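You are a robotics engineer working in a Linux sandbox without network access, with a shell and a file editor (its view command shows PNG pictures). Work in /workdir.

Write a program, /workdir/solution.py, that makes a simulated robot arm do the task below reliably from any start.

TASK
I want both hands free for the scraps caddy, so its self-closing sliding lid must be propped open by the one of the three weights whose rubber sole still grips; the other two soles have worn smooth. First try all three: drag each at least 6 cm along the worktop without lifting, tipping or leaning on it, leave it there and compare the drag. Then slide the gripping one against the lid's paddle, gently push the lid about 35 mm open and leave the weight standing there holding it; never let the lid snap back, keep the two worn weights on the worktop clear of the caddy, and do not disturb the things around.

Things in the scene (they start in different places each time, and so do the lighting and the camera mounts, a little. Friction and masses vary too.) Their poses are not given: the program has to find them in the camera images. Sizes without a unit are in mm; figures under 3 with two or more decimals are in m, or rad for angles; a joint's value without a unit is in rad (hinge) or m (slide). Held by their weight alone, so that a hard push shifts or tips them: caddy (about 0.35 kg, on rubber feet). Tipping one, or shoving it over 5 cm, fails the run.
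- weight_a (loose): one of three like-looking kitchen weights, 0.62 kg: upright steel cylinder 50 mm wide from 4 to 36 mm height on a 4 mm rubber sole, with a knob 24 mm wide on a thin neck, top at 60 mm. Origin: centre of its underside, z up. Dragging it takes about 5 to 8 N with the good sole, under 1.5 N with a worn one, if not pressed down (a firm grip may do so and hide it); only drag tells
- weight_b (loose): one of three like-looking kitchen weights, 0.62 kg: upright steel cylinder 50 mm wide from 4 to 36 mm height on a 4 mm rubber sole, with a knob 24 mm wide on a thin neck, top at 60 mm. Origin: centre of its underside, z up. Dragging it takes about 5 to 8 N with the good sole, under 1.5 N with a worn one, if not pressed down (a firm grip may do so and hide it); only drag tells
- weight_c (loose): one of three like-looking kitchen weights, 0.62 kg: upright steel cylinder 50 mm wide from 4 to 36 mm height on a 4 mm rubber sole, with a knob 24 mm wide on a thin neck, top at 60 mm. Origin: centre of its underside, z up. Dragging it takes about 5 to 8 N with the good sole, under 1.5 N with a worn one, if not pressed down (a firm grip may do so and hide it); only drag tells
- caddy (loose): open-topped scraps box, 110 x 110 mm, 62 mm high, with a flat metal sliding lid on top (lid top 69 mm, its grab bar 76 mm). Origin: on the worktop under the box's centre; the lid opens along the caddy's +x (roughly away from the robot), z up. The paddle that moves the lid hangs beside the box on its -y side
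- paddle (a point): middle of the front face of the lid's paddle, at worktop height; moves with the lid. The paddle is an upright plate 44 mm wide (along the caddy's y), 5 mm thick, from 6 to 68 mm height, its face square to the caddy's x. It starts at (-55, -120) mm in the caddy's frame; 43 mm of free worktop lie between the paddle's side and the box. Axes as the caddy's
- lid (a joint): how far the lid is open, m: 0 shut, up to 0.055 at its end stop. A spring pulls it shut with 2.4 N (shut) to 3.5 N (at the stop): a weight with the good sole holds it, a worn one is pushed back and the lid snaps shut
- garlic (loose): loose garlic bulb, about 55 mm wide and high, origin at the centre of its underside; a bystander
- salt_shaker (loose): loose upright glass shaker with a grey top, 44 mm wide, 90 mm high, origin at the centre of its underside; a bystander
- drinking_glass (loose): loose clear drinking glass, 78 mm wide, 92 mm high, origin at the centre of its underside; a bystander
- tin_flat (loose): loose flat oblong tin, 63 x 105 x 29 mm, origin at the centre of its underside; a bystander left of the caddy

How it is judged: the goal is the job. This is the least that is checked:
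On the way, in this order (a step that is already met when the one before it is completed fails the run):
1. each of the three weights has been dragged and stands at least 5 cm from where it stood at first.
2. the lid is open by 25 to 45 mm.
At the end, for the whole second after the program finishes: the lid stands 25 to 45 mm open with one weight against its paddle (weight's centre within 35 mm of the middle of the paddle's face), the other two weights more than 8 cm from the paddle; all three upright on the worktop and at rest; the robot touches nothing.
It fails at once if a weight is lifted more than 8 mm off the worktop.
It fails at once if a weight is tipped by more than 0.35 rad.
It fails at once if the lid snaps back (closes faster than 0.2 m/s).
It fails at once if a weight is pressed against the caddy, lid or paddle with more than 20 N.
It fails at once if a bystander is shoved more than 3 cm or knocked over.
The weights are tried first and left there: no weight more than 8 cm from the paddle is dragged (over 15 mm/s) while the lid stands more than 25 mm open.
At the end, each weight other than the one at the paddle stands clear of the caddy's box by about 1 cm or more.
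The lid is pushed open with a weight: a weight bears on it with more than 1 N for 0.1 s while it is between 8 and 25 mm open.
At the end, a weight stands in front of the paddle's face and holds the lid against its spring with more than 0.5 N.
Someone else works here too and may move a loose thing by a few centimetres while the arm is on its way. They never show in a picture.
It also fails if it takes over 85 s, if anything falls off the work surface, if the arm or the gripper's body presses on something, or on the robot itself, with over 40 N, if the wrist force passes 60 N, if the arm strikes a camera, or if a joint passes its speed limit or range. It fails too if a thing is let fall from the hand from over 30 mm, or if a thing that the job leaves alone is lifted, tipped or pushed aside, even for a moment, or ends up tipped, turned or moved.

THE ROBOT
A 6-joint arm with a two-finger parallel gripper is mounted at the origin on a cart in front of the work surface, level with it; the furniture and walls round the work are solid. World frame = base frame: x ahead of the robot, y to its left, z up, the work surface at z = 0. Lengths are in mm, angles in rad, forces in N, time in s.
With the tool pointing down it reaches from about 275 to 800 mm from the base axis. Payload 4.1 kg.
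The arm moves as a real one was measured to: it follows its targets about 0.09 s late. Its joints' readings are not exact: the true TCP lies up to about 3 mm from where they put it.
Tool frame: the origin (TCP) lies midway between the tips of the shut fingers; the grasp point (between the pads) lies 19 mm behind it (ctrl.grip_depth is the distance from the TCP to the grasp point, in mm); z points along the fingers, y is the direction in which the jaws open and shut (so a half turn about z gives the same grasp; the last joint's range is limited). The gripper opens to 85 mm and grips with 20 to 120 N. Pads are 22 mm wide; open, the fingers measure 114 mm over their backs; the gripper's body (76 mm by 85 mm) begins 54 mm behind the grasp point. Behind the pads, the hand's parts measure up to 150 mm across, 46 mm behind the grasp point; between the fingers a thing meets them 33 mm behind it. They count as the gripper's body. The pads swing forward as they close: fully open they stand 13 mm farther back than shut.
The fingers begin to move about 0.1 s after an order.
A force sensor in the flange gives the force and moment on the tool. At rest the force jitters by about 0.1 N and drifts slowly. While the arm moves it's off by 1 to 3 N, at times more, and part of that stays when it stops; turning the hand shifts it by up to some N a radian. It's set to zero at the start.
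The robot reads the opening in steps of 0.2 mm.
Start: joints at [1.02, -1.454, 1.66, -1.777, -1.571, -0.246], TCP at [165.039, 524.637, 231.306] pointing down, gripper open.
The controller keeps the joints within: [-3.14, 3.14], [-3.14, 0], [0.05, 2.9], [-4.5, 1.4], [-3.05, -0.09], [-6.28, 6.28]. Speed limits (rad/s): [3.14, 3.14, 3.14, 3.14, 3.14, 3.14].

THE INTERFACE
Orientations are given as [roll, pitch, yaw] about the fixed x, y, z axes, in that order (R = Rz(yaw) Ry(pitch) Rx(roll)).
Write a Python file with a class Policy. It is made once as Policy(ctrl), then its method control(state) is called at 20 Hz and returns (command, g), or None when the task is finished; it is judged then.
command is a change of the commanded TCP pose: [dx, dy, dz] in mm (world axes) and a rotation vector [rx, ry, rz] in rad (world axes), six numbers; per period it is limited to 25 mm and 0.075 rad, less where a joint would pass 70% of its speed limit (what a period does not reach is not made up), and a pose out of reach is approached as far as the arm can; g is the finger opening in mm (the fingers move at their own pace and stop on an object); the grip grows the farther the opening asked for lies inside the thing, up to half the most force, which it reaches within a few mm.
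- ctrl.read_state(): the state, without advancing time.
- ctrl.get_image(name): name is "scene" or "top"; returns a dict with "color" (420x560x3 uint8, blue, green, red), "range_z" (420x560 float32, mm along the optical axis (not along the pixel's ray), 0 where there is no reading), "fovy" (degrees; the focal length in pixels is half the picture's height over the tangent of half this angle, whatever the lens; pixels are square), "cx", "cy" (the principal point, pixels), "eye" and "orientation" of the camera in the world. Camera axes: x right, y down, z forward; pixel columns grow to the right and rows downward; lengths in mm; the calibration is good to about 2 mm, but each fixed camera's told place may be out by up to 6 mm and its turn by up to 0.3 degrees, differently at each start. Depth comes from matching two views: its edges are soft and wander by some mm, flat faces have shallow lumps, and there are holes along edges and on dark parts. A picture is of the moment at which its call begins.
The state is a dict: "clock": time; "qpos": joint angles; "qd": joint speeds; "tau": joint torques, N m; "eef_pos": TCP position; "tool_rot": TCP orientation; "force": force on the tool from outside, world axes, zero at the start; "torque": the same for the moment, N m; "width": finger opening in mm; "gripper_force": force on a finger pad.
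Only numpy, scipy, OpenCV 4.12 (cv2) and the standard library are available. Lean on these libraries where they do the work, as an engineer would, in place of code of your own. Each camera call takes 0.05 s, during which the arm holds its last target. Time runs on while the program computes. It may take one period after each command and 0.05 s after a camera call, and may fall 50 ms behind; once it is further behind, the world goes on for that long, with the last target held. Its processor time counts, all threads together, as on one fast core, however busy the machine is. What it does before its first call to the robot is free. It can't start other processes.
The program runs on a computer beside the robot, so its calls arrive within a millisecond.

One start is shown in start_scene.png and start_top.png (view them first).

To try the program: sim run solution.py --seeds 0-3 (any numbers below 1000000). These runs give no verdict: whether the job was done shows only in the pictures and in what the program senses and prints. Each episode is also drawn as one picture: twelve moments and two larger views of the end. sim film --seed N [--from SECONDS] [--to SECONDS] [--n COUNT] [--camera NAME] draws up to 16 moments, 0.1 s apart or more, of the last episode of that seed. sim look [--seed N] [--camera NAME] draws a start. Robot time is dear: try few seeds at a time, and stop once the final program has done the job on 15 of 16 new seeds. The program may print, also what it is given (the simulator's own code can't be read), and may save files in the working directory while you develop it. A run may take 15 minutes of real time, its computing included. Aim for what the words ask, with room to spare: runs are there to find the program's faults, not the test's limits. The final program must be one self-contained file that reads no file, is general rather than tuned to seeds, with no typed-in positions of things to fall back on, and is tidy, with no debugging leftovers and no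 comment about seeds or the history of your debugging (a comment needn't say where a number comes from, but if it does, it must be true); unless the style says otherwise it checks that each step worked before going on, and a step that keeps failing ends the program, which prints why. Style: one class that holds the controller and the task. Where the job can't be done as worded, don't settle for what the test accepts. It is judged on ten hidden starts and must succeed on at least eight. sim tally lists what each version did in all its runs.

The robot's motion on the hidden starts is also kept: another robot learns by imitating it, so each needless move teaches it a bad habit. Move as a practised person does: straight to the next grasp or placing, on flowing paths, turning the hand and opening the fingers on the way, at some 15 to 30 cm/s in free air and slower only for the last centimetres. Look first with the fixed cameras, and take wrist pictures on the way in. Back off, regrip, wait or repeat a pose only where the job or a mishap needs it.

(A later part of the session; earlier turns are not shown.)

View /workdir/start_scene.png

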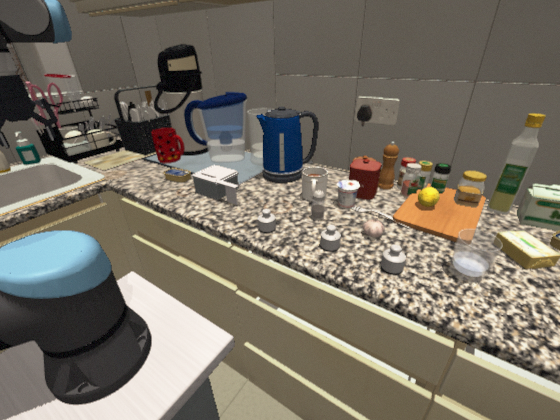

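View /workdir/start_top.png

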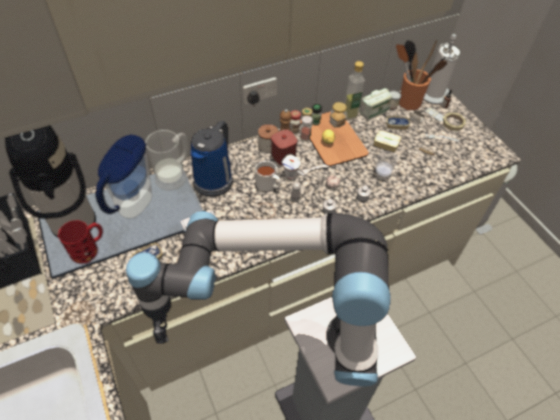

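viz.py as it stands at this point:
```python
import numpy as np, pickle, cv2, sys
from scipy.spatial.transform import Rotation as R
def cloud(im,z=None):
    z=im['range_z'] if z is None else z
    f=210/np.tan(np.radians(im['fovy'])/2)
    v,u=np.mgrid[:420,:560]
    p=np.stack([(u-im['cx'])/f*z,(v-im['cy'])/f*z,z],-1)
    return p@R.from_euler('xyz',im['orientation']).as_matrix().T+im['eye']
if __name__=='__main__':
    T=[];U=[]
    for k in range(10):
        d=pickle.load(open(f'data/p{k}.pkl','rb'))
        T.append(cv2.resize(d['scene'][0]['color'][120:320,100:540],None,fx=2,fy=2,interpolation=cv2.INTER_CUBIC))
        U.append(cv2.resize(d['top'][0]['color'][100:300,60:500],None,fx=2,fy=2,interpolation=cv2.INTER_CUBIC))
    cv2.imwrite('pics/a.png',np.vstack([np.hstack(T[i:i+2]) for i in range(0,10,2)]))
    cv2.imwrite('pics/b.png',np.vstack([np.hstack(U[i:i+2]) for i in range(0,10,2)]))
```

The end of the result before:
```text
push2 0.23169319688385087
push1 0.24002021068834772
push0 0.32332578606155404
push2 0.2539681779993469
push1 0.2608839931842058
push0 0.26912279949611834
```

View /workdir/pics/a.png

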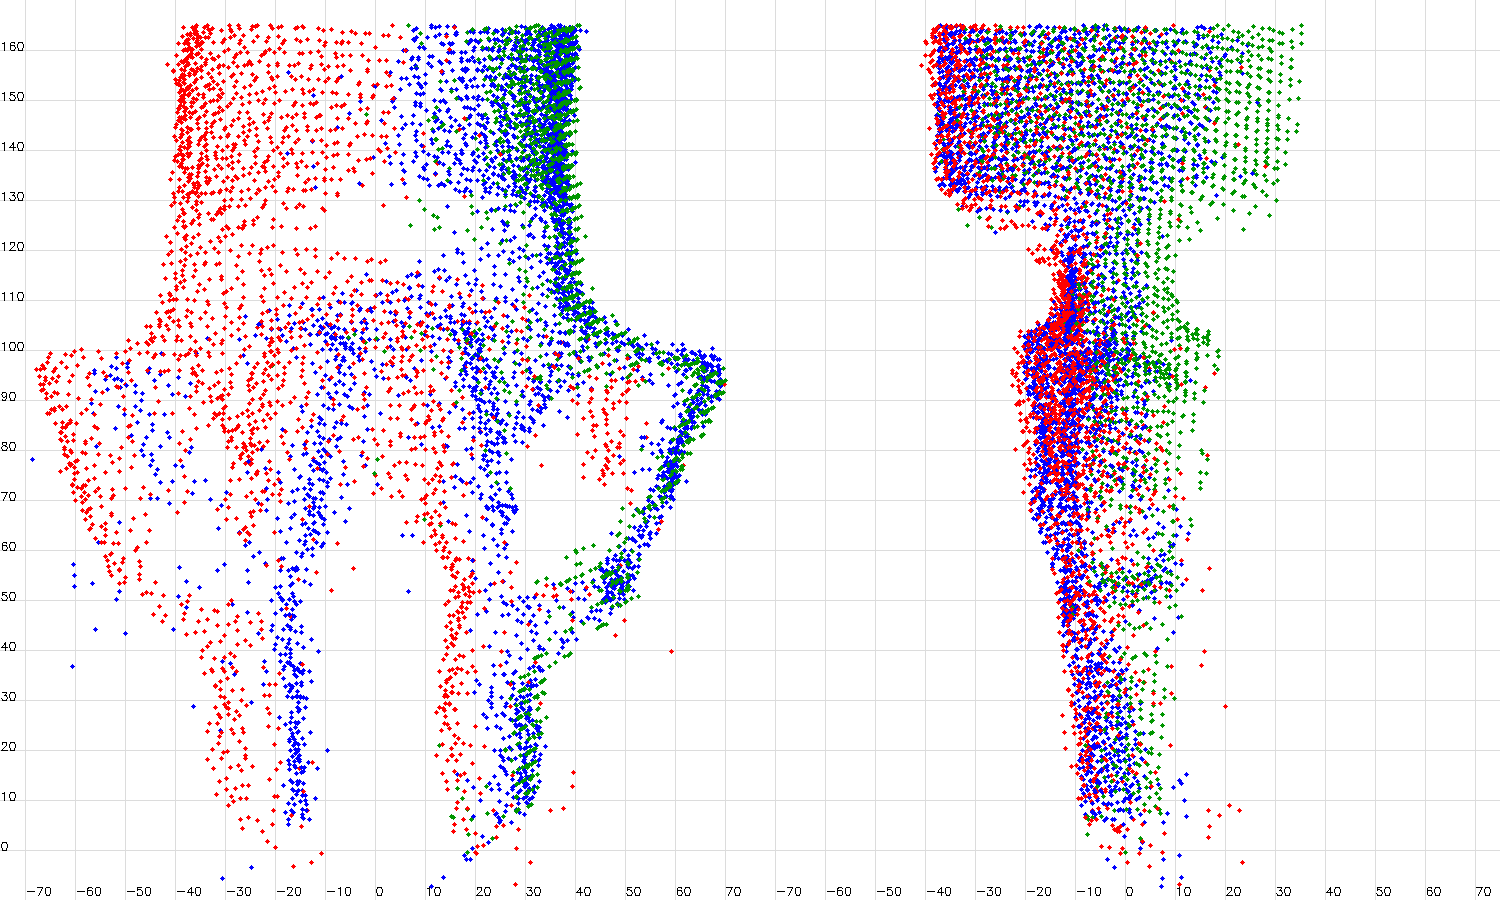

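```bash
cd /workdir; cat > solution.py <<'E'
"""Prop the caddy's sliding lid open with the weight whose sole still grips.

A weight is never clamped. The half-open fingertips form a notch low behind it,
which centres it and slides it along, so the wrist feels the sole's drag alone.

Units are mm, rad, N and s. A place on the worktop is a complex number x + iy in
the scene camera's idea of the world; a hand pose is [x, y, z, yaw] in the arm's.
"""
import cv2
import numpy as np
from scipy.interpolate import BSpline
from scipy.optimize import least_squares, linear_sum_assignment
from scipy.spatial.transform import Rotation

PERIOD = 0.05
ATTEMPTS = 3

# The things
WEIGHT_RADIUS, WEIGHT_SHOULDER = 25.0, 36.0
KNOB_RADIUS, KNOB_TOP = 12.0, 60.0
BOX_HALF, LID_TOP = 55.0, 69.0
PADDLE = -55.0 - 120.0j         # middle of its face in the caddy's frame, lid shut
PADDLE_HALF = 22.0

# The job
DRAG_LENGTH, DRAG_LEAST = 75.0, 60.0
GRIP_RATIO = 1.4                # the good sole must out-drag the others by this factor
LID_GOAL, LID_TOLERANCE = 35.0, 7.0
PADDLE_KEEP_OFF = 115.0         # tried weights are left this far from the paddle
PADDLE_STEP = 1.3               # rise of the load that marks the touch of the paddle
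LOAD_LIMIT = 15.0

# The hand
NOTCH = 34.0                    # finger opening
NEST = 11.0 + np.sqrt(WEIGHT_RADIUS ** 2 - (NOTCH / 2) ** 2)  # TCP to nested weight's centre
RUN_UP = 18.0                   # gap left to the weight when the fingers come down
BACK_OFF = 7.0                  # gap made before the fingers leave it
PUSH_Z, TRAVEL_Z = 10.0, 112.0
LEVER = 0.25                    # m, from the wrist sensor to the fingertips
TOUCH = 0.15                    # pad force that counts as contact
# Obstacles are mapped above three heights. Discs (ahead + i left of the TCP, radius,
# index of the lowest layer they can meet) cover the nested weight and the hand.
LAYERS = (8.0, 48.0, 78.0)
FOOTPRINT = ((NEST, WEIGHT_RADIUS, 0), (21j, 14, 0), (-21j, 14, 0), (39j, 14, 1),
             (-39j, 14, 1), (48j, 16, 2), (-48j, 16, 2), (0, 38, 2))
GAP_WANTED, GAP_LEAST = 16.0, 3.0
LANE = WEIGHT_RADIUS + GAP_WANTED   # a lane this far from the worktop's edge is kept free
LANE_ROOM = 78.0                # between the centres of a passing and a standing weight

# Motion
AIR_SPEED, SLIDE_SPEED, DRAG_SPEED, LID_SPEED = 280.0, 130.0, 75.0, 30.0
AIR_ACCEL, SLIDE_ACCEL = 900.0, 300.0
TURN_RATE = 1.3
TURN_ARM = 90.0                 # mm of path that a radian of yaw counts as
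LEAD_IN = 10.0                  # straight run before the paddle

# The map
REACH = (275.0, 850.0)
CELL, MAP_CORNER, MAP_SHAPE = 2.0, 250.0 - 750.0j, (300, 750)


class Policy:
    def __init__(self, ctrl):
        self.ctrl = ctrl
        self.state = None
        self.pose = None                    # commanded hand pose
        self.zero = None                    # wrist force and torque with nothing touched
        self.plane = None                   # worktop height as the camera sees it
        self.edge = None                    # worktop's front edge, x as a line in y
        self.heights = np.zeros(MAP_SHAPE, np.uint8)    # all but weights and caddy
        self.weights = np.zeros(0, complex)
        self.first_places = None
        self.seen = np.zeros(3, bool)       # which weights the last picture showed
        self.drags = np.full(3, np.nan)
        self.caddy = None                   # x, y, yaw
        self.caddy_support = 0              # points that fit it in an unblocked view
        self.lid = 0.0
        self.left_at = {}                   # weight -> where the arm left it, arm's frame
        self.offsets = []                   # arm's frame minus camera's, one per weight left
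        self.offset = 0j
        self.steps = self.task()

    def control(self, state):
        self.state = state
        try:
            return next(self.steps, None)
        except RuntimeError as reason:
            print(f"Stopped: {reason}")
            return None

    # ------------------------------------------------------------------ the task

    def task(self):
        self.pose = np.r_[self.state["eef_pos"], self.state["tool_rot"][2]]
        self.survey()
        trials, slides = np.zeros(3, int), 0
        while not self.propped():
            untried = self.untried()
            if len(untried):
                index = untried[0]
                if trials[index] == ATTEMPTS:
                    raise RuntimeError(f"weight {index + 1} gives no clear drag: {self.drags}")
                trials[index] += 1
                yield from self.try_weight(index)
            else:
                if slides == ATTEMPTS:
                    raise RuntimeError(f"the lid is not propped; it is {self.lid:.0f} mm open")
                slides += 1
                yield from self.prop_lid(np.argmax(self.drags))
        print(f"Done: weight {np.argmax(self.drags) + 1} holds the lid {self.lid:.0f} mm open")

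    def untried(self):
        """Weights still to be dragged; the two leaders again if neither clearly grips."""
        moved = abs(self.weights - self.first_places) >= DRAG_LEAST
        waiting = np.flatnonzero(np.isnan(self.drags) | ~moved)
        leaders = np.argsort(self.drags)[1:]
        if not len(waiting) and self.drags[leaders[1]] < GRIP_RATIO * self.drags[leaders[0]]:
            self.drags[leaders] = np.nan
            return np.sort(leaders)
        return waiting

    def propped(self):
        """Whether the last picture showed the lid open as asked with a weight at its paddle."""
        if self.lid > LID_GOAL + LID_TOLERANCE:
            raise RuntimeError(f"the lid went too far, to {self.lid:.0f} mm")
        at_paddle = abs(self.weights - self.on_caddy(PADDLE + self.lid)) < WEIGHT_RADIUS + 9
        return self.lid >= LID_GOAL - LID_TOLERANCE and np.any(at_paddle & self.seen)

    def try_weight(self, index):
        """Slide one weight along a straight line, note its drag and let go of it."""
        places, yaws = yield from self.approach(index, self.plan_drag)
        felt = []
        for pose in self.timed(self.push_path(places, yaws), DRAG_SPEED, SLIDE_ACCEL):
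            yield self.push_step(pose)
            if self.touching():
                felt.append((self.notch(), self.load()))
            if self.load() > LOAD_LIMIT:
                break
        if felt:
            self.note_place(index)
        if self.touching() and abs(felt[-1][0] - felt[0][0]) >= DRAG_LEAST:
            self.drags[index] = np.median([load for _, load in felt[len(felt) // 3:]])
            print(f"Weight {index + 1} drags with {self.drags[index]:.1f} N")
        else:
            print(f"Weight {index + 1} did not slide the whole way")
            yield from self.withdraw()

    def prop_lid(self, index):
        """Slide the weight to the paddle, push the lid open with it, let go and look."""
        places, yaws = yield from self.approach(index, self.plan_route)
        felt = []
        if (yield from self.slide(index, places, yaws, felt)):
            yield from self.open_lid(felt)
            self.note_place(index)
            yield from self.hand_over()
        else:
            self.note_place(index)
        yield from self.withdraw()

    def slide(self, index, places, yaws, felt):
        """Push along the route and arrive at lid speed; False if that had to be given up."""
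        path = self.push_path(places, yaws)
        centres = path[:, 0] + 1j * path[:, 1] + NEST * np.exp(1j * path[:, 3]) - self.offset
        speeds = np.where(abs(centres - places[0]) < RUN_UP + 1, DRAG_SPEED, SLIDE_SPEED)
        poses = self.timed(path, LID_SPEED if self.lid else speeds, SLIDE_ACCEL, LID_SPEED)
        # On a long route, look once more just before the hand comes to hide the caddy.
        look_due = abs(places[-1] - places[0]) > 230
        lost = 0
        for count, pose in enumerate(poses):
            if look_due and abs(places[-1] - self.notch()) < 180:
                look_due = False
                self.weights[index] = self.notch()
                if self.look(held=index):
                    yield from self.brake(poses[count:], self.push_step)
                    return False
            yield self.push_step(pose)
            if self.touching():
                felt.append((self.past_paddle(), self.load()))
                lost = 0
            elif abs(self.notch() - places[0]) > RUN_UP + 5:
                lost += 1
            if lost > 3 or self.load() > LOAD_LIMIT:
                print("The weight " + ("left the fingers" if lost else "met something"))
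                return False
        return True

    def open_lid(self, felt):
        """Push on along the caddy's axis until LID_GOAL past the touch of the paddle."""
        axis = np.r_[np.cos(self.caddy[2]), np.sin(self.caddy[2]), 0, 0]
        touch = 0.0 if self.lid else None
        while self.load() < LOAD_LIMIT:
            if touch is None:
                touch = self.find_touch(felt)
            goal = LID_GOAL / 2 if touch is None else touch + LID_GOAL
            left = goal - self.past_paddle(self.pose)
            if left < 0.1:
                break
            speed = min(LID_SPEED, np.sqrt(SLIDE_ACCEL * left))
            yield self.push_step(self.pose + axis * min(left, speed * PERIOD))
            if self.touching():
                felt.append((self.past_paddle(), self.load()))
        self.lid = max(0.0, self.past_paddle(self.pose) - (touch or 0.0))

    @staticmethod
    def find_touch(felt):
        """Where, near the paddle as seen, the load stepped up and stayed up; else None."""
        if not felt:
            return None
        past, load = np.transpose(felt)
        for k in range(4, len(felt) - 3):
            if past[k] > -20 and load[k:k + 4].min() > np.median(load[k - 4:k]) + PADDLE_STEP:
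                return (past[k - 1] + past[k]) / 2
        return None

    def hand_over(self):
        """Ease off the weight. Should it follow the fingers, walk the lid shut behind it."""
        start = self.pose
        for pose in self.timed([start, self.backed(self.lid + 2 * BACK_OFF)],
                               LID_SPEED, SLIDE_ACCEL):
            yield self.command(pose)
            gone = np.linalg.norm(self.state["eef_pos"][:2] - start[:2])
            eased = np.linalg.norm(self.pose - start) > 4
            if eased and gone > 2 and not self.touching():
                break
        if gone > 2 * LID_TOLERANCE:
            yield from self.withdraw()
            raise RuntimeError("even the weight with the most drag does not hold the lid")

    def note_place(self, index):
        self.weights[index] = self.notch(self.pose)
        if self.touching():
            self.left_at[index] = self.weights[index] + self.offset

    # ------------------------------------------------------------------ feeling

    def touching(self):
        return self.state["gripper_force"] > TOUCH

    def wrench(self):
        return np.r_[self.state["force"], self.state["torque"]]

    def load(self):
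        """Force against the push, from the wrist's moment: far steadier than its force."""
        moment, yaw = (self.wrench() - self.zero)[3:], self.state["tool_rot"][2]
        return (moment[1] * np.cos(yaw) - moment[0] * np.sin(yaw)) / LEVER

    def notch(self, pose=None):
        """Place of a weight nested in the fingers, at a pose or as the arm stands."""
        if pose is None:
            pose = np.r_[self.state["eef_pos"], self.state["tool_rot"][2]]
        return pose[0] + 1j * pose[1] + NEST * np.exp(1j * pose[3]) - self.offset

    def past_paddle(self, pose=None):
        """How far the nested weight reaches past the face of the shut lid's paddle."""
        from_paddle = self.notch(pose) - self.on_caddy(PADDLE)
        return (from_paddle * np.exp(-1j * self.caddy[2])).real + WEIGHT_RADIUS

    # ------------------------------------------------------------------ moving

    def command(self, pose):
        change, self.pose = pose - self.pose, pose
        return [*change[:3], 0.0, 0.0, change[3]], NOTCH

    def push_step(self, pose):
        """Go to a pose at the height at which the fingers neither lean nor lift."""
        lean = self.state["force"][2] - self.zero[2] if self.touching() else 0.0
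        z = np.clip(self.pose[2] + 0.015 * lean, PUSH_Z - 2.5, PUSH_Z + 2.5)
        return self.command(np.r_[pose[:2], z, pose[3]])

    def backed(self, distance):
        return self.pose - distance * np.r_[np.cos(self.pose[3]), np.sin(self.pose[3]), 0, 0]

    def hand_poses(self, places, yaws, gap=0.0):
        tcp = places + self.offset - (NEST + gap) * np.exp(1j * yaws)
        return np.c_[tcp.real, tcp.imag, np.full(len(yaws), PUSH_Z), yaws]

    def push_path(self, places, yaws):
        return np.vstack([self.pose, self.hand_poses(places, yaws)])

    def approach(self, index, planner):
        """Bring the fingers behind a weight and return the push planned for it."""
        for _ in range(2 * ATTEMPTS):
            places, yaws = planner(index)
            if self.can_swing(index, yaws[0]):
                yield from self.swing(places[0], yaws[0])
                if not self.look(held=index):
                    return places, yaws
            elif (yield from self.fly(self.hand_poses(places[:1], yaws[:1], RUN_UP)[0])):
                return places, yaws
        raise RuntimeError(f"could not get behind weight {index + 1}")

    def can_swing(self, index, yaw):
        """Whether the fingers are at this weight and free to circle it to a new heading."""
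        place = self.weights[index]
        if self.pose[2] > 2 * PUSH_Z or abs(self.notch(self.pose) - place) > BACK_OFF + 1:
            return False
        headings = np.exp(1j * np.linspace(self.pose[3], yaw, 20))
        gaps = self.gaps(self.distance_maps(index), place - BACK_OFF * headings, headings)
        return gaps.min() > GAP_WANTED / 2

    def swing(self, place, yaw):
        """Let go of the weight and circle it."""
        t = np.linspace(0, 1, 30)
        yaws = self.pose[3] + (yaw - self.pose[3]) * t * t
        start_gap = abs(self.notch(self.pose) - place)
        path = self.hand_poses(place, yaws, start_gap + (BACK_OFF - start_gap) * t * (2 - t))
        for pose in self.timed(path, DRAG_SPEED, SLIDE_ACCEL):
            yield self.command(pose)

    def fly(self, goal):
        """Arch over to a low pose, looking on the way down; False if the plan went stale."""
        poses = self.timed(self.arch(goal), AIR_SPEED, AIR_ACCEL)
        high = np.flatnonzero(poses[:, 2] > KNOB_TOP + 30)
        look_at = high[-1] if len(high) else 0
        wrenches = []
        for count, pose in enumerate(poses):
            if count == look_at and self.look():
                yield from self.brake(poses[count:], self.command)
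                return False
            yield self.command(pose)
            wrenches.append(self.wrench())
            if count > look_at and wrenches[-1][2] - wrenches[look_at][2] > 7:
                print("The fingers met something on the way down")
                yield self.command(np.r_[self.pose[:2], self.pose[2] + 20, self.pose[3]])
                yield from self.withdraw()
                return False
        self.zero = np.median(wrenches[-8:], axis=0)
        return True

    def withdraw(self):
        """Rise clear of the weight and look."""
        top = self.backed(2 * BACK_OFF)
        top[2] = TRAVEL_Z
        for pose in self.timed(self.spline([self.pose, self.backed(2 * BACK_OFF), top], 40),
                               AIR_SPEED, AIR_ACCEL):
            yield self.command(pose)
        self.look()

    def brake(self, poses, step):
        """Come to rest within the next two poses of a move."""
        ahead = np.vstack([self.pose, poses[:2]])
        for share in (0.75, 1.25, 1.5):
            yield step(np.array([np.interp(share, range(len(ahead)), c) for c in ahead.T]))

    def arch(self, goal):
        """Path back from the weight at hand, up, over the things and down to the goal."""
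        low = self.pose[2] < 2 * PUSH_Z
        start = self.backed(BACK_OFF) if low else self.pose
        bend = min(0.4, 80 / max(np.linalg.norm((goal - start)[:2]), 1))
        top = max(start[2], TRAVEL_Z)
        marks = [(0, 30), (0, top)] if low else []
        marks += [(bend, top), (1 - bend, TRAVEL_Z + (top - TRAVEL_Z) * bend), (1, TRAVEL_Z)]
        corners = [self.pose]
        for share, z in marks:
            corners.append(start + (goal - start) * share)
            corners[-1][2] = z
        return self.spline(corners + [goal], 200)

    @staticmethod
    def spline(corners, count):
        """Points on the smooth curve that rounds the corners of a polygon."""
        knots = np.r_[0, 0, np.linspace(0, 1, len(corners) - 1), 1, 1]
        return BSpline(knots, np.asarray(corners), 2)(np.linspace(0, 1, count))

    @staticmethod
    def timed(path, speed, accel, end_speed=0.0):
        """One pose per period along a path, within the speed, turn and acceleration limits."""
        scale = np.array([1, 1, 1, TURN_ARM])
        path = np.asarray(path) * scale
        along = np.r_[0, np.cumsum(np.linalg.norm(np.diff(path, axis=0), axis=1))]
        if along[-1] < 0.05:
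            return path[-1:] / scale
        s, ds = np.linspace(0, along[-1], max(8, int(along[-1] / 4)), retstep=True)
        tangent = np.gradient([np.interp(s, along, c) for c in path.T], ds, axis=1)
        curvature = np.linalg.norm(np.gradient(tangent, ds, axis=1), axis=0)
        speed = np.interp(s, along, np.broadcast_to(speed, along.shape))
        limit = 1 / np.max([np.linalg.norm(tangent[:3], axis=0) / speed,
                            abs(tangent[3]) / (TURN_ARM * TURN_RATE),
                            np.sqrt(curvature / accel)], axis=0)
        limit[0], limit[-1] = 0.0, min(end_speed, limit[-1])
        v = np.sqrt((limit ** 2 + 2 * accel * abs(s[:, None] - s)).min(axis=1))
        times = np.r_[0, np.cumsum(2 * ds / (v[:-1] + v[1:]))]
        ticks = np.linspace(0, times[-1], int(np.ceil(times[-1] / PERIOD)) + 1)[1:]
        k = np.searchsorted(times, ticks) - 1
        reached = s[k] + (v[k] + np.interp(ticks, times, v)) / 2 * (ticks - times[k])
        return np.transpose([np.interp(reached, along, c) for c in path.T]) / scale

    # ------------------------------------------------------------------ planning

    def on_caddy(self, local):
        return self.caddy[0] + 1j * self.caddy[1] + local * np.exp(1j * self.caddy[2])

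    def from_edge(self, places):
        return places.real - self.edge[0] * places.imag - self.edge[1]

    @staticmethod
    def cells(places):
        index = (np.asarray(places) - MAP_CORNER) / CELL + (0.5 + 0.5j)
        return (np.clip(index.real.astype(np.int32), 0, MAP_SHAPE[0] - 1),
                np.clip(index.imag.astype(np.int32), 0, MAP_SHAPE[1] - 1))

    def stamp_disc(self, heights, place, radius, height):
        row, column = self.cells(place)
        disc = cv2.circle(np.zeros_like(heights), (int(column), int(row)),
                          round(radius / CELL), int(height), -1)
        np.maximum(heights, disc, out=heights)

    def distance_maps(self, moving):
        """For each layer, the distance to the nearest thing other than the moving weight."""
        heights = self.heights.copy()
        for place in np.delete(self.weights, moving):
            self.stamp_disc(heights, place, WEIGHT_RADIUS, WEIGHT_SHOULDER)
            self.stamp_disc(heights, place, KNOB_RADIUS, KNOB_TOP)
        box = BOX_HALF * np.array([1 + 1j, 1 - 1j, -1 - 1j, -1 + 1j])
        tip, root = PADDLE - PADDLE_HALF * 1j + self.lid, box[2] + self.lid
        for outline in (box, np.array([tip, tip + 5, root + 5, root])):
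            rows, columns = self.cells(self.on_caddy(outline))
            cv2.fillConvexPoly(heights, np.c_[columns, rows], int(LID_TOP))
        return [CELL * (cv2.distanceTransform(np.uint8(heights < layer), cv2.DIST_L2, 5) - 0.5)
                for layer in LAYERS]

    def gaps(self, maps, places, headings):
        """Least gap to a thing or the worktop's edge, for weights pushed along headings."""
        gap = self.from_edge(places) - WEIGHT_RADIUS
        for centre, radius, layer in FOOTPRINT:
            cells = self.cells(places + (centre - NEST) * headings)
            gap = np.minimum(gap, maps[layer][cells] - radius)
        return gap

    @staticmethod
    def crowding(gap):
        return np.maximum(GAP_WANTED - gap, 0) ** 2 + 200 * np.maximum(2 * GAP_LEAST - gap, 0)

    def yaws_of(self, headings):
        """Continuous yaws for headings, starting within half a turn of the way to the left."""
        return np.unwrap(np.angle(headings / 1j)) + np.pi / 2

    def plan_drag(self, index):
        """Straight trial drag after which any of the weights can still reach the paddle."""
        maps, start = self.distance_maps(index), self.weights[index]
        paddle = self.on_caddy(PADDLE)
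        headings = np.exp(1j * np.radians(np.arange(0, 360, 4)))
        # Long enough to end well away from its first place, even if someone has moved it.
        shift = (start - self.first_places[index]) / headings
        lengths = np.maximum(DRAG_LENGTH, np.sqrt(
            np.maximum(DRAG_LENGTH ** 2 - shift.imag ** 2, 0)) - shift.real)
        ends = start + lengths * headings
        sweep = np.linspace(start - RUN_UP * headings, ends, 25)
        gap = self.gaps(maps, sweep, headings).min(axis=0)

        lane = ends.real + 1j * (ends.imag + np.clip(paddle.imag - ends.imag, -130, 130))
        lane += LANE - self.from_edge(lane)
        onward = (lane - ends) / abs(lane - ends)
        onward_gap = self.gaps(maps, np.linspace(ends - RUN_UP * onward, lane, 25), onward)

        cost = (self.crowding(gap) + 0.2 * self.crowding(onward_gap.min(axis=0))
                + np.maximum(PADDLE_KEEP_OFF - abs(ends - paddle), 0) ** 2
                + 20 * abs(np.angle(onward / headings))
                + 10 * abs(np.angle(headings * np.exp(-1j * self.pose[3]))) + lengths)
        if index < len(self.weights) - 1:
            cost += self.crowding(self.from_edge(ends) - LANE - LANE_ROOM + GAP_WANTED) / 2
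        best = np.argmin(np.where(gap < GAP_LEAST, np.inf, cost))
        if gap[best] < GAP_LEAST:
            raise RuntimeError(f"no room to drag weight {index + 1}")
        return np.linspace(start, ends[best], 10), self.yaws_of(np.full(10, headings[best]))

    def plan_route(self, index):
        """Smooth route that ends square in front of the paddle, refined by random search."""
        start, axis = self.weights[index], np.exp(1j * self.caddy[2])
        if self.lid:
            return np.array([start]), self.yaws_of(np.array([axis]))
        maps = self.distance_maps(index)
        end = self.on_caddy(PADDLE - WEIGHT_RADIUS - LEAD_IN)

        def curves(genes, basis):
            """Genes: three free corners, and how far before the end the last one lies."""
            ones = np.ones(len(genes))
            last = end - np.maximum(genes[:, 3].real, 8) * axis
            places = basis @ np.vstack([start * ones, genes[:, :3].T, last, end * ones])
            headings = np.exp(1j * np.angle(np.gradient(places, axis=0, edge_order=2)))
            return places, headings

        def rate(genes, basis):
            places, headings = curves(genes, basis)
            steps = abs(np.diff(places, axis=0))
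            turns = np.angle(headings[1:] / headings[:-1])
            places[0] -= RUN_UP * headings[0]
            gap = self.gaps(maps, places, headings)
            # The weight is meant to close in on the paddle.
            crowd = self.crowding(gap + np.maximum(GAP_WANTED - LEAD_IN - abs(places - end), 0))
            cost = (steps.sum(axis=0) + 600 * (turns ** 2 / (steps + 0.5)).sum(axis=0)
                    + crowd.max(axis=0) + 2 * crowd.mean(axis=0))
            return cost, gap.min(axis=0)

        rng = np.random.default_rng(0)
        coarse, fine = self.spline(np.eye(6), 50), self.spline(np.eye(6), 240)
        direct = start + (end - 35 * axis - start) * np.array([0.2, 0.5, 0.8])
        genes = np.array([np.r_[direct, 35], np.r_[direct + LANE - self.from_edge(direct), 35]])
        for spread in (50, 30, 20, 14, 10, 6, 4, 2):
            noise = (rng.normal(size=(200, 4, 2)) @ [1, 1j]) * [1, 1, 1, 0.5]
            genes = np.vstack([genes, rng.choice(genes, 200) + spread * noise])
            genes = genes[np.argsort(rate(genes, coarse)[0])[:8]]
        if rate(genes[:1], fine)[1][0] < GAP_LEAST:
            raise RuntimeError(f"no free way from weight {index + 1} to the paddle")
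        places, headings = curves(genes[:1], fine)
        return places[:, 0], self.yaws_of(headings[:, 0])

    # ------------------------------------------------------------------ seeing

    def survey(self):
        """Find the worktop, the caddy, the weights (nearest the paddle first) and the rest."""
        for _ in range(ATTEMPTS):
            floor, points = self.picture()
            self.find_caddy(points)
            if self.caddy is None:
                continue
            points = self.without_caddy(points)
            found = self.find_weights(points)
            if len(found) == 3:
                self.weights = found[np.argsort(abs(found - self.on_caddy(PADDLE)))]
                self.first_places = self.weights.copy()
                self.find_edge(floor)
                self.map_things(floor, points)
                return
        raise RuntimeError("cannot see " + ("the caddy" if self.caddy is None else "three weights"))

    def look(self, held=None):
        """Update all places from a new picture; True if something has been moved."""
        floor, points = self.picture()
        caddy_moved = self.track_caddy(points)
        points = self.without_caddy(points)
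        weight_moved = self.track_weights(points, held)
        other_moved = self.map_things(floor, points)
        return caddy_moved or weight_moved or other_moved

    def picture(self):
        """The scene camera's points on the worktop, and those above it other than the hand."""
        image = self.ctrl.get_image("scene")
        depth, kernel = image["range_z"], np.ones((3, 3), np.uint8)
        nearest = cv2.erode(np.where(depth > 0, depth, np.float32(np.inf)), kernel)
        smooth = cv2.dilate(depth, kernel) - nearest < 0.04 * depth
        rows, columns = depth.shape
        focal = rows / 2 / np.tan(np.radians(image["fovy"]) / 2)
        right = np.float32((np.arange(columns) - image["cx"]) / focal)
        down = np.float32((np.arange(rows)[:, None] - image["cy"]) / focal)
        turn = np.float32(Rotation.from_euler("xyz", image["orientation"]).as_matrix())
        x, y, z = ((a * right + (b * down + c)) * depth + eye
                   for (a, b, c), eye in zip(turn, np.float32(image["eye"])))
        keep = (smooth & (depth > 0) & (x > REACH[0]) & (x * x + y * y < REACH[1] ** 2)
                & (z > -15) & (z < 140))
        points = np.c_[x[keep], y[keep], z[keep]].astype(float)
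        self.eye = complex(*image["eye"][:2])
        if self.plane is None:
            self.plane = self.fit_plane(points[points[:, 2] < 15][::5])
        points[:, 2] -= points[:, :2] @ self.plane[:2] + self.plane[2]
        floor, points = points[abs(points[:, 2]) < 3], points[points[:, 2] > 10]

        tcp = self.state["eef_pos"]
        local = (self.flat(points) - complex(*tcp[:2])) * np.exp(-1j * self.state["tool_rot"][2])
        rise = points[:, 2] - tcp[2]
        hand = ((rise > -14) & (abs(local.real) < 30 + 0.2 * rise)
                & (abs(local.imag) < np.minimum(50 + 0.5 * rise, 85)))
        return floor, points[~hand]

    @staticmethod
    def flat(points):
        return points[:, 0] + 1j * points[:, 1]

    @staticmethod
    def fit_plane(points):
        terms = np.c_[points[:, :2], np.ones(len(points))]
        plane = np.array([0, 0, np.median(points[:, 2])])
        for band in (6, 4, 2.5, 2, 2):
            near = abs(points[:, 2] - terms @ plane) < band
            plane = np.linalg.lstsq(terms[near], points[near, 2], rcond=None)[0]
        return plane

    def find_edge(self, floor):
        ys = np.linspace(self.weights.imag.min(), self.caddy[1], 10)
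        xs = [np.percentile(floor[abs(floor[:, 1] - y) < 30, 0], 0.5) for y in ys]
        self.edge = np.polyfit(ys, xs, 1)

    def clusters(self, points, least):
        """Groups of points that hang together in plan view."""
        cells = self.cells(self.flat(points))
        grid = np.zeros(MAP_SHAPE, np.uint8)
        grid[cells] = 1
        labels = cv2.connectedComponents(cv2.dilate(grid, np.ones((5, 5), np.uint8)))[1][cells]
        return [points[labels == label] for label in np.flatnonzero(np.bincount(labels) >= least)]

    @staticmethod
    def box_distance(*excess):
        """Signed distance to a box, from how far points lie outside it along each axis."""
        excess = np.array(excess)
        return np.linalg.norm(np.maximum(excess, 0), axis=0) + np.minimum(excess.max(axis=0), 0)

    def weight_distance(self, centre, points):
        radius, z = abs(self.flat(points) - complex(*centre)), points[:, 2]
        return np.minimum(self.box_distance(radius - WEIGHT_RADIUS, z - WEIGHT_SHOULDER),
                          self.box_distance(radius - KNOB_RADIUS, z - KNOB_TOP))

    def caddy_distance(self, pose, points):
        """Signed distance to box, lid and paddle; pose is x, y, yaw and, if open, the lid."""
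        local = (self.flat(points) - complex(*pose[:2])) * np.exp(-1j * pose[2])
        x, y, z = local.real, local.imag, points[:, 2]
        slid = x - (pose[3] if len(pose) > 3 else 0.0)
        box_x = np.where(z > LID_TOP - 5, slid, x)
        box = self.box_distance(abs(box_x) - BOX_HALF, abs(y) - BOX_HALF, z - LID_TOP)
        paddle = self.box_distance(abs(slid - PADDLE.real - 5) - 5,
                                   abs(y - PADDLE.imag) - PADDLE_HALF, z - LID_TOP)
        return np.minimum(box, paddle)

    def fit_caddy(self, pose, points):
        """Refine a rough pose; also return how many points lie on the result."""
        points = points[(abs(self.flat(points) - complex(*pose[:2])) < 210) & (points[:, 2] < 80)]
        for place in self.weights:
            points = points[self.weight_distance((place.real, place.imag), points) > 7]
        for band, lowest, stride in ((45, WEIGHT_SHOULDER + 4, 3), (8, 0, 1)):
            near = points[(abs(self.caddy_distance(pose, points)) < band) & (points[:, 2] > lowest)]
            if len(near) < 100:
                return pose, 0
            pose = least_squares(self.caddy_distance, pose, args=(near[::stride],),
                                 loss="soft_l1", f_scale=band / 5, ftol=1e-3, max_nfev=15,
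                                 x_scale=[1, 1, 0.01, 1][:len(pose)]).x
        return pose, np.count_nonzero(abs(self.caddy_distance(pose, points)) < 4)

    def find_caddy(self, points):
        """The caddy is the best fit among the wide patches at lid height with nothing above."""
        tall = self.flat(points[points[:, 2] > LID_TOP + 15])
        for patch in self.clusters(points[abs(points[:, 2] - LID_TOP) < 6], 60):
            centre = self.flat(patch).mean()
            if np.ptp(patch[:, 1]) > 80 and np.count_nonzero(abs(tall - centre) < 60) < 30:
                pose, support = self.fit_caddy(np.r_[centre.real, centre.imag, 0], points)
                if support > max(self.caddy_support, 400):
                    self.caddy, self.caddy_support = pose, support

    def track_caddy(self, points):
        paddle = self.on_caddy(PADDLE)
        pose, support = self.fit_caddy(np.r_[self.caddy, self.lid] if self.lid else self.caddy,
                                       points)
        if support < (0.4 if self.lid else 0.7) * self.caddy_support:
            if self.lid:
                raise RuntimeError("cannot see how far the lid is open")
            return False
        if self.lid:
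            self.caddy, self.lid = pose[:3], pose[3] if pose[3] > 6 else 0.0
            return abs(self.on_caddy(PADDLE) - paddle) > 7
        before, self.caddy = self.caddy, pose
        if abs(self.on_caddy(PADDLE) - paddle) > 7:
            print("The caddy has been moved")
            return True
        self.caddy = before + (pose - before) / 3
        return False

    def without_caddy(self, points):
        local = (self.flat(points) - self.on_caddy(0)) * np.exp(-1j * self.caddy[2])
        x, y = local.real + BOX_HALF, local.imag
        box = (x > -12) & (x < 2 * BOX_HALF + self.lid + 30) & (abs(y) < BOX_HALF + 15)
        arm = (abs(x - self.lid - 12) < 18) & (y < 0) & (y > PADDLE.imag - PADDLE_HALF - 10)
        return points[~(box | arm)]

    def find_weights(self, points):
        """Up to three places where a small patch at knob height tops a weight's shape."""
        places, found = self.flat(points), []
        for knob in self.clusters(points[abs(points[:, 2] - KNOB_TOP + 4) < 8], 8):
            centre = complex(*np.median(knob[:, :2], axis=0))
            spread = abs(places - centre)
            if np.count_nonzero(points[spread < 25, 2] > KNOB_TOP + 8) > 10:
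                continue
            near = points[(spread < WEIGHT_RADIUS + 9) & (points[:, 2] < KNOB_TOP + 8)]
            knob_share = np.mean(near[:, 2] > WEIGHT_SHOULDER + 10) if len(near) > 60 else 0
            if not 0.05 < knob_share < 0.3:
                continue
            fit = least_squares(self.weight_distance, [centre.real, centre.imag], args=(near,),
                                loss="soft_l1", f_scale=1.5, ftol=1e-3, max_nfev=12)
            misfit = np.mean(abs(fit.fun)) + 0.1 * abs(np.percentile(near[:, 2], 98) - KNOB_TOP)
            if misfit < 2.6:
                found.append((misfit, *fit.x))
        return np.array([complex(x, y) for _, x, y in sorted(found)[:3]])

    def track_weights(self, points, held):
        """Follow the weights. One that the arm has just left ties its frame to the camera's."""
        found, moved = self.find_weights(points), False
        shifts = abs(self.weights[:, None] - found)
        self.seen[:] = False
        for index, match in zip(*linear_sum_assignment(np.minimum(shifts, 80))):
            shift = shifts[index, match]
            if index == held or shift > 80:
                continue
            self.weights[index], self.seen[index] = found[match], True
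            left_at = self.left_at.pop(index, None)
            if left_at is not None and shift < 14:
                self.offsets.append(left_at - found[match])
                self.offset = np.mean(self.offsets)
            elif shift > 6:
                print(f"Weight {index + 1} stands {shift:.0f} mm from where it was")
                moved = True
        return moved

    def map_things(self, floor, points):
        """Update the height map; True if a thing now stands where there was none."""
        for place in self.weights:
            behind = (self.flat(points) - place) * np.exp(-1j * np.angle(place - self.eye))
            trail = abs(behind - np.clip(behind.real, 0, 12))
            points = points[(trail > WEIGHT_RADIUS + 8) | (points[:, 2] > KNOB_TOP + 8)]
        known = cv2.dilate(self.heights, np.ones((7, 7), np.uint8)) > 0
        bare = np.zeros(MAP_SHAPE, np.uint8)
        bare[self.cells(self.flat(floor))] = 1
        self.heights[cv2.morphologyEx(bare, cv2.MORPH_CLOSE, np.ones((5, 5), np.uint8)) > 0] = 0
        moved = False
        for thing in self.clusters(points, 50):
            places = self.flat(thing)
            cells = self.cells(places)
            if abs(self.weights - places.mean()).min() < 180:
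                moved |= np.mean(known[cells]) < 0.7
            np.maximum.at(self.heights, cells, np.uint8(thing[:, 2]))
            # The hidden side of a small thing is taken to be round.
            view = np.exp(1j * np.angle(places.mean() - self.eye))
            local = places / view
            right, left = np.percentile(local.imag, [1, 99])
            radius = (left - right) / 2
            if radius < 50:
                centre = np.percentile(local.real, 5) + radius + 1j * (left + right) / 2
                self.stamp_disc(self.heights, centre * view, radius, thing[:, 2].max() + 3)
        return moved
E
sed -i 's/^        self.plane = None  .*/        self.eye = None                     # place under the camera\n&/' solution.py
cat > off.py <<'E'
import os; os.environ['OPENBLAS_NUM_THREADS']='1'
import pickle,time,numpy as np,cv2,solution as S
np.set_printoptions(precision=2,suppress=True,linewidth=200)
class C:
    def __init__(s,d): s.d=d; s.k=0
    def get_image(s,n): s.k+=1; return s.d[n][(s.k-1)%3]
def px(p): return (int((600-p.imag)*.8),int((750-p.real)*.8))
def draw(p):
    im=cv2.applyColorMap(np.uint8(np.minimum(p.heights,127))*2,cv2.COLORMAP_BONE)[:251,:676][::-1,::-1]
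    im=cv2.resize(im,None,fx=1.6,fy=1.6,interpolation=0)[:330,:950].copy()
    cv2.line(im,px(p.edge[1]+600*p.edge[0]+600j),px(p.edge[1]-600*p.edge[0]-600j),(0,0,255))
    cv2.polylines(im,[np.array([px(p.on_caddy(q)) for q in(-55-142j,-55+55j,55+55j,55-55j,-55-55j)])],False,(255,255,0))
    for a,b in zip(p.first_places,p.weights): cv2.line(im,px(a),px(b),(0,255,255)); cv2.circle(im,px(b),20,(0,255,255))
    return im
def trial(p):
    g=[];R=[];H=[]
    for i in range(3):
        pl,y=p.plan_drag(i); g.append(p.gaps(p.distance_maps(i),np.r_[pl[0]-18*np.exp(1j*y[0]),pl],np.exp(1j*y[0])).min()); p.weights[i]=pl[-1]; p.pose[3]=y[0];H.append(y[0])
    for i in range(3):
        t=time.process_time();pl,y=p.plan_route(i);t=time.process_time()-t; g.append(p.gaps(p.distance_maps(i),np.r_[pl[0]-18*np.exp(1j*y[0]),pl[:-12]],np.exp(1j*np.r_[y[0],y[:-12]])).min());R.append(pl)
    im=draw(p)
    for pl in R: cv2.polylines(im,[np.array([px(q) for q in pl])],False,(0,255,0))
    return np.array(g),np.degrees(H),t,im
if __name__=='__main__':
  T=[]
  for k in range(10):
    d=pickle.load(open(f'data/p{k}.pkl','rb')); p=S.Policy(C(d)); p.state=d['st']; p.pose=np.r_[d['st']['eef_pos'],1.27]
    t=time.process_time();p.survey();t1=time.process_time();m=[p.look(),p.look()];t2=time.process_time()
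    g,H,tr,im=trial(p);T.append(im)
    print(k,'%.3f %.3f %.3f'%(t1-t,(t2-t1)/2,tr),m,p.seen,p.caddy,p.caddy_support,g,H)
  cv2.imwrite('pics/a.png',np.vstack([np.hstack(T[i:i+2]) for i in range(0,10,2)]))
E
python3 off.py
```

View /workdir/pics/a.png

```text
0 0.044 0.036 0.024 [np.False_, np.False_] [ True  True  True] [544.63 317.92   0.09] 903 [52.53  8.58 17.02 12.   16.    9.  ] [ 32. 260. 208.]
1 0.034 0.025 0.023 [np.False_, np.False_] [ True  True  True] [559.86 325.26   0.  ] 812 [48.51 26.58 31.57 14.   14.58 13.  ] [88. 44. 96.]
2 0.043 0.033 0.031 [np.False_, np.False_] [ True  True  True] [553.4  324.72   0.14] 944 [37.75 10.18  6.97 12.79 13.    9.  ] [ 80. 256. 212.]
The caddy has been moved
3 0.052 0.038 0.034 [np.False_, True] [ True  True  True] [551.53 303.87   0.1 ] 964 [25.46  7.38 16.58 12.   13.   13.  ] [ 44. -80. 156.]
4 0.044 0.034 0.035 [np.False_, np.False_] [ True  True  True] [545.13 266.16   0.04] 998 [28.14 17.76 18.99 15.76 11.36 11.  ] [264. -84. 132.]
5 0.042 0.029 0.025 [np.False_, np.False_] [ True  True  True] [546.72 345.43   0.15] 916 [40.1  31.35 35.21 12.79 12.79 12.97] [ 56.  48. 100.]
6 0.054 0.033 0.025 [np.False_, np.False_] [ True  True  True] [551.44 349.66   0.16] 943 [22.59 48.51 15.73 12.79 14.58 15.  ] [100.  84. 100.]
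7 0.047 0.039 0.036 [np.False_, np.False_] [ True  True  True] [559.57 302.43  -0.  ] 853 [38.57 23.79 19.76 12.   10.97 10.18] [ 20. 100. 108.]
8 0.057 0.037 0.036 [np.False_, np.False_] [ True  True  True] [556.67 332.14  -0.02] 834 [27.73 14.58  9.77 12.   12.58 12.79] [ 44. 264. 128.]
9 0.059 0.040 0.036 [np.False_, np.False_] [ True  True  True] [553.49 318.27   0.13] 1010 [51.73 36.2  34.14 11.58 12.16 11.  ] [72. 84. 96.]
```

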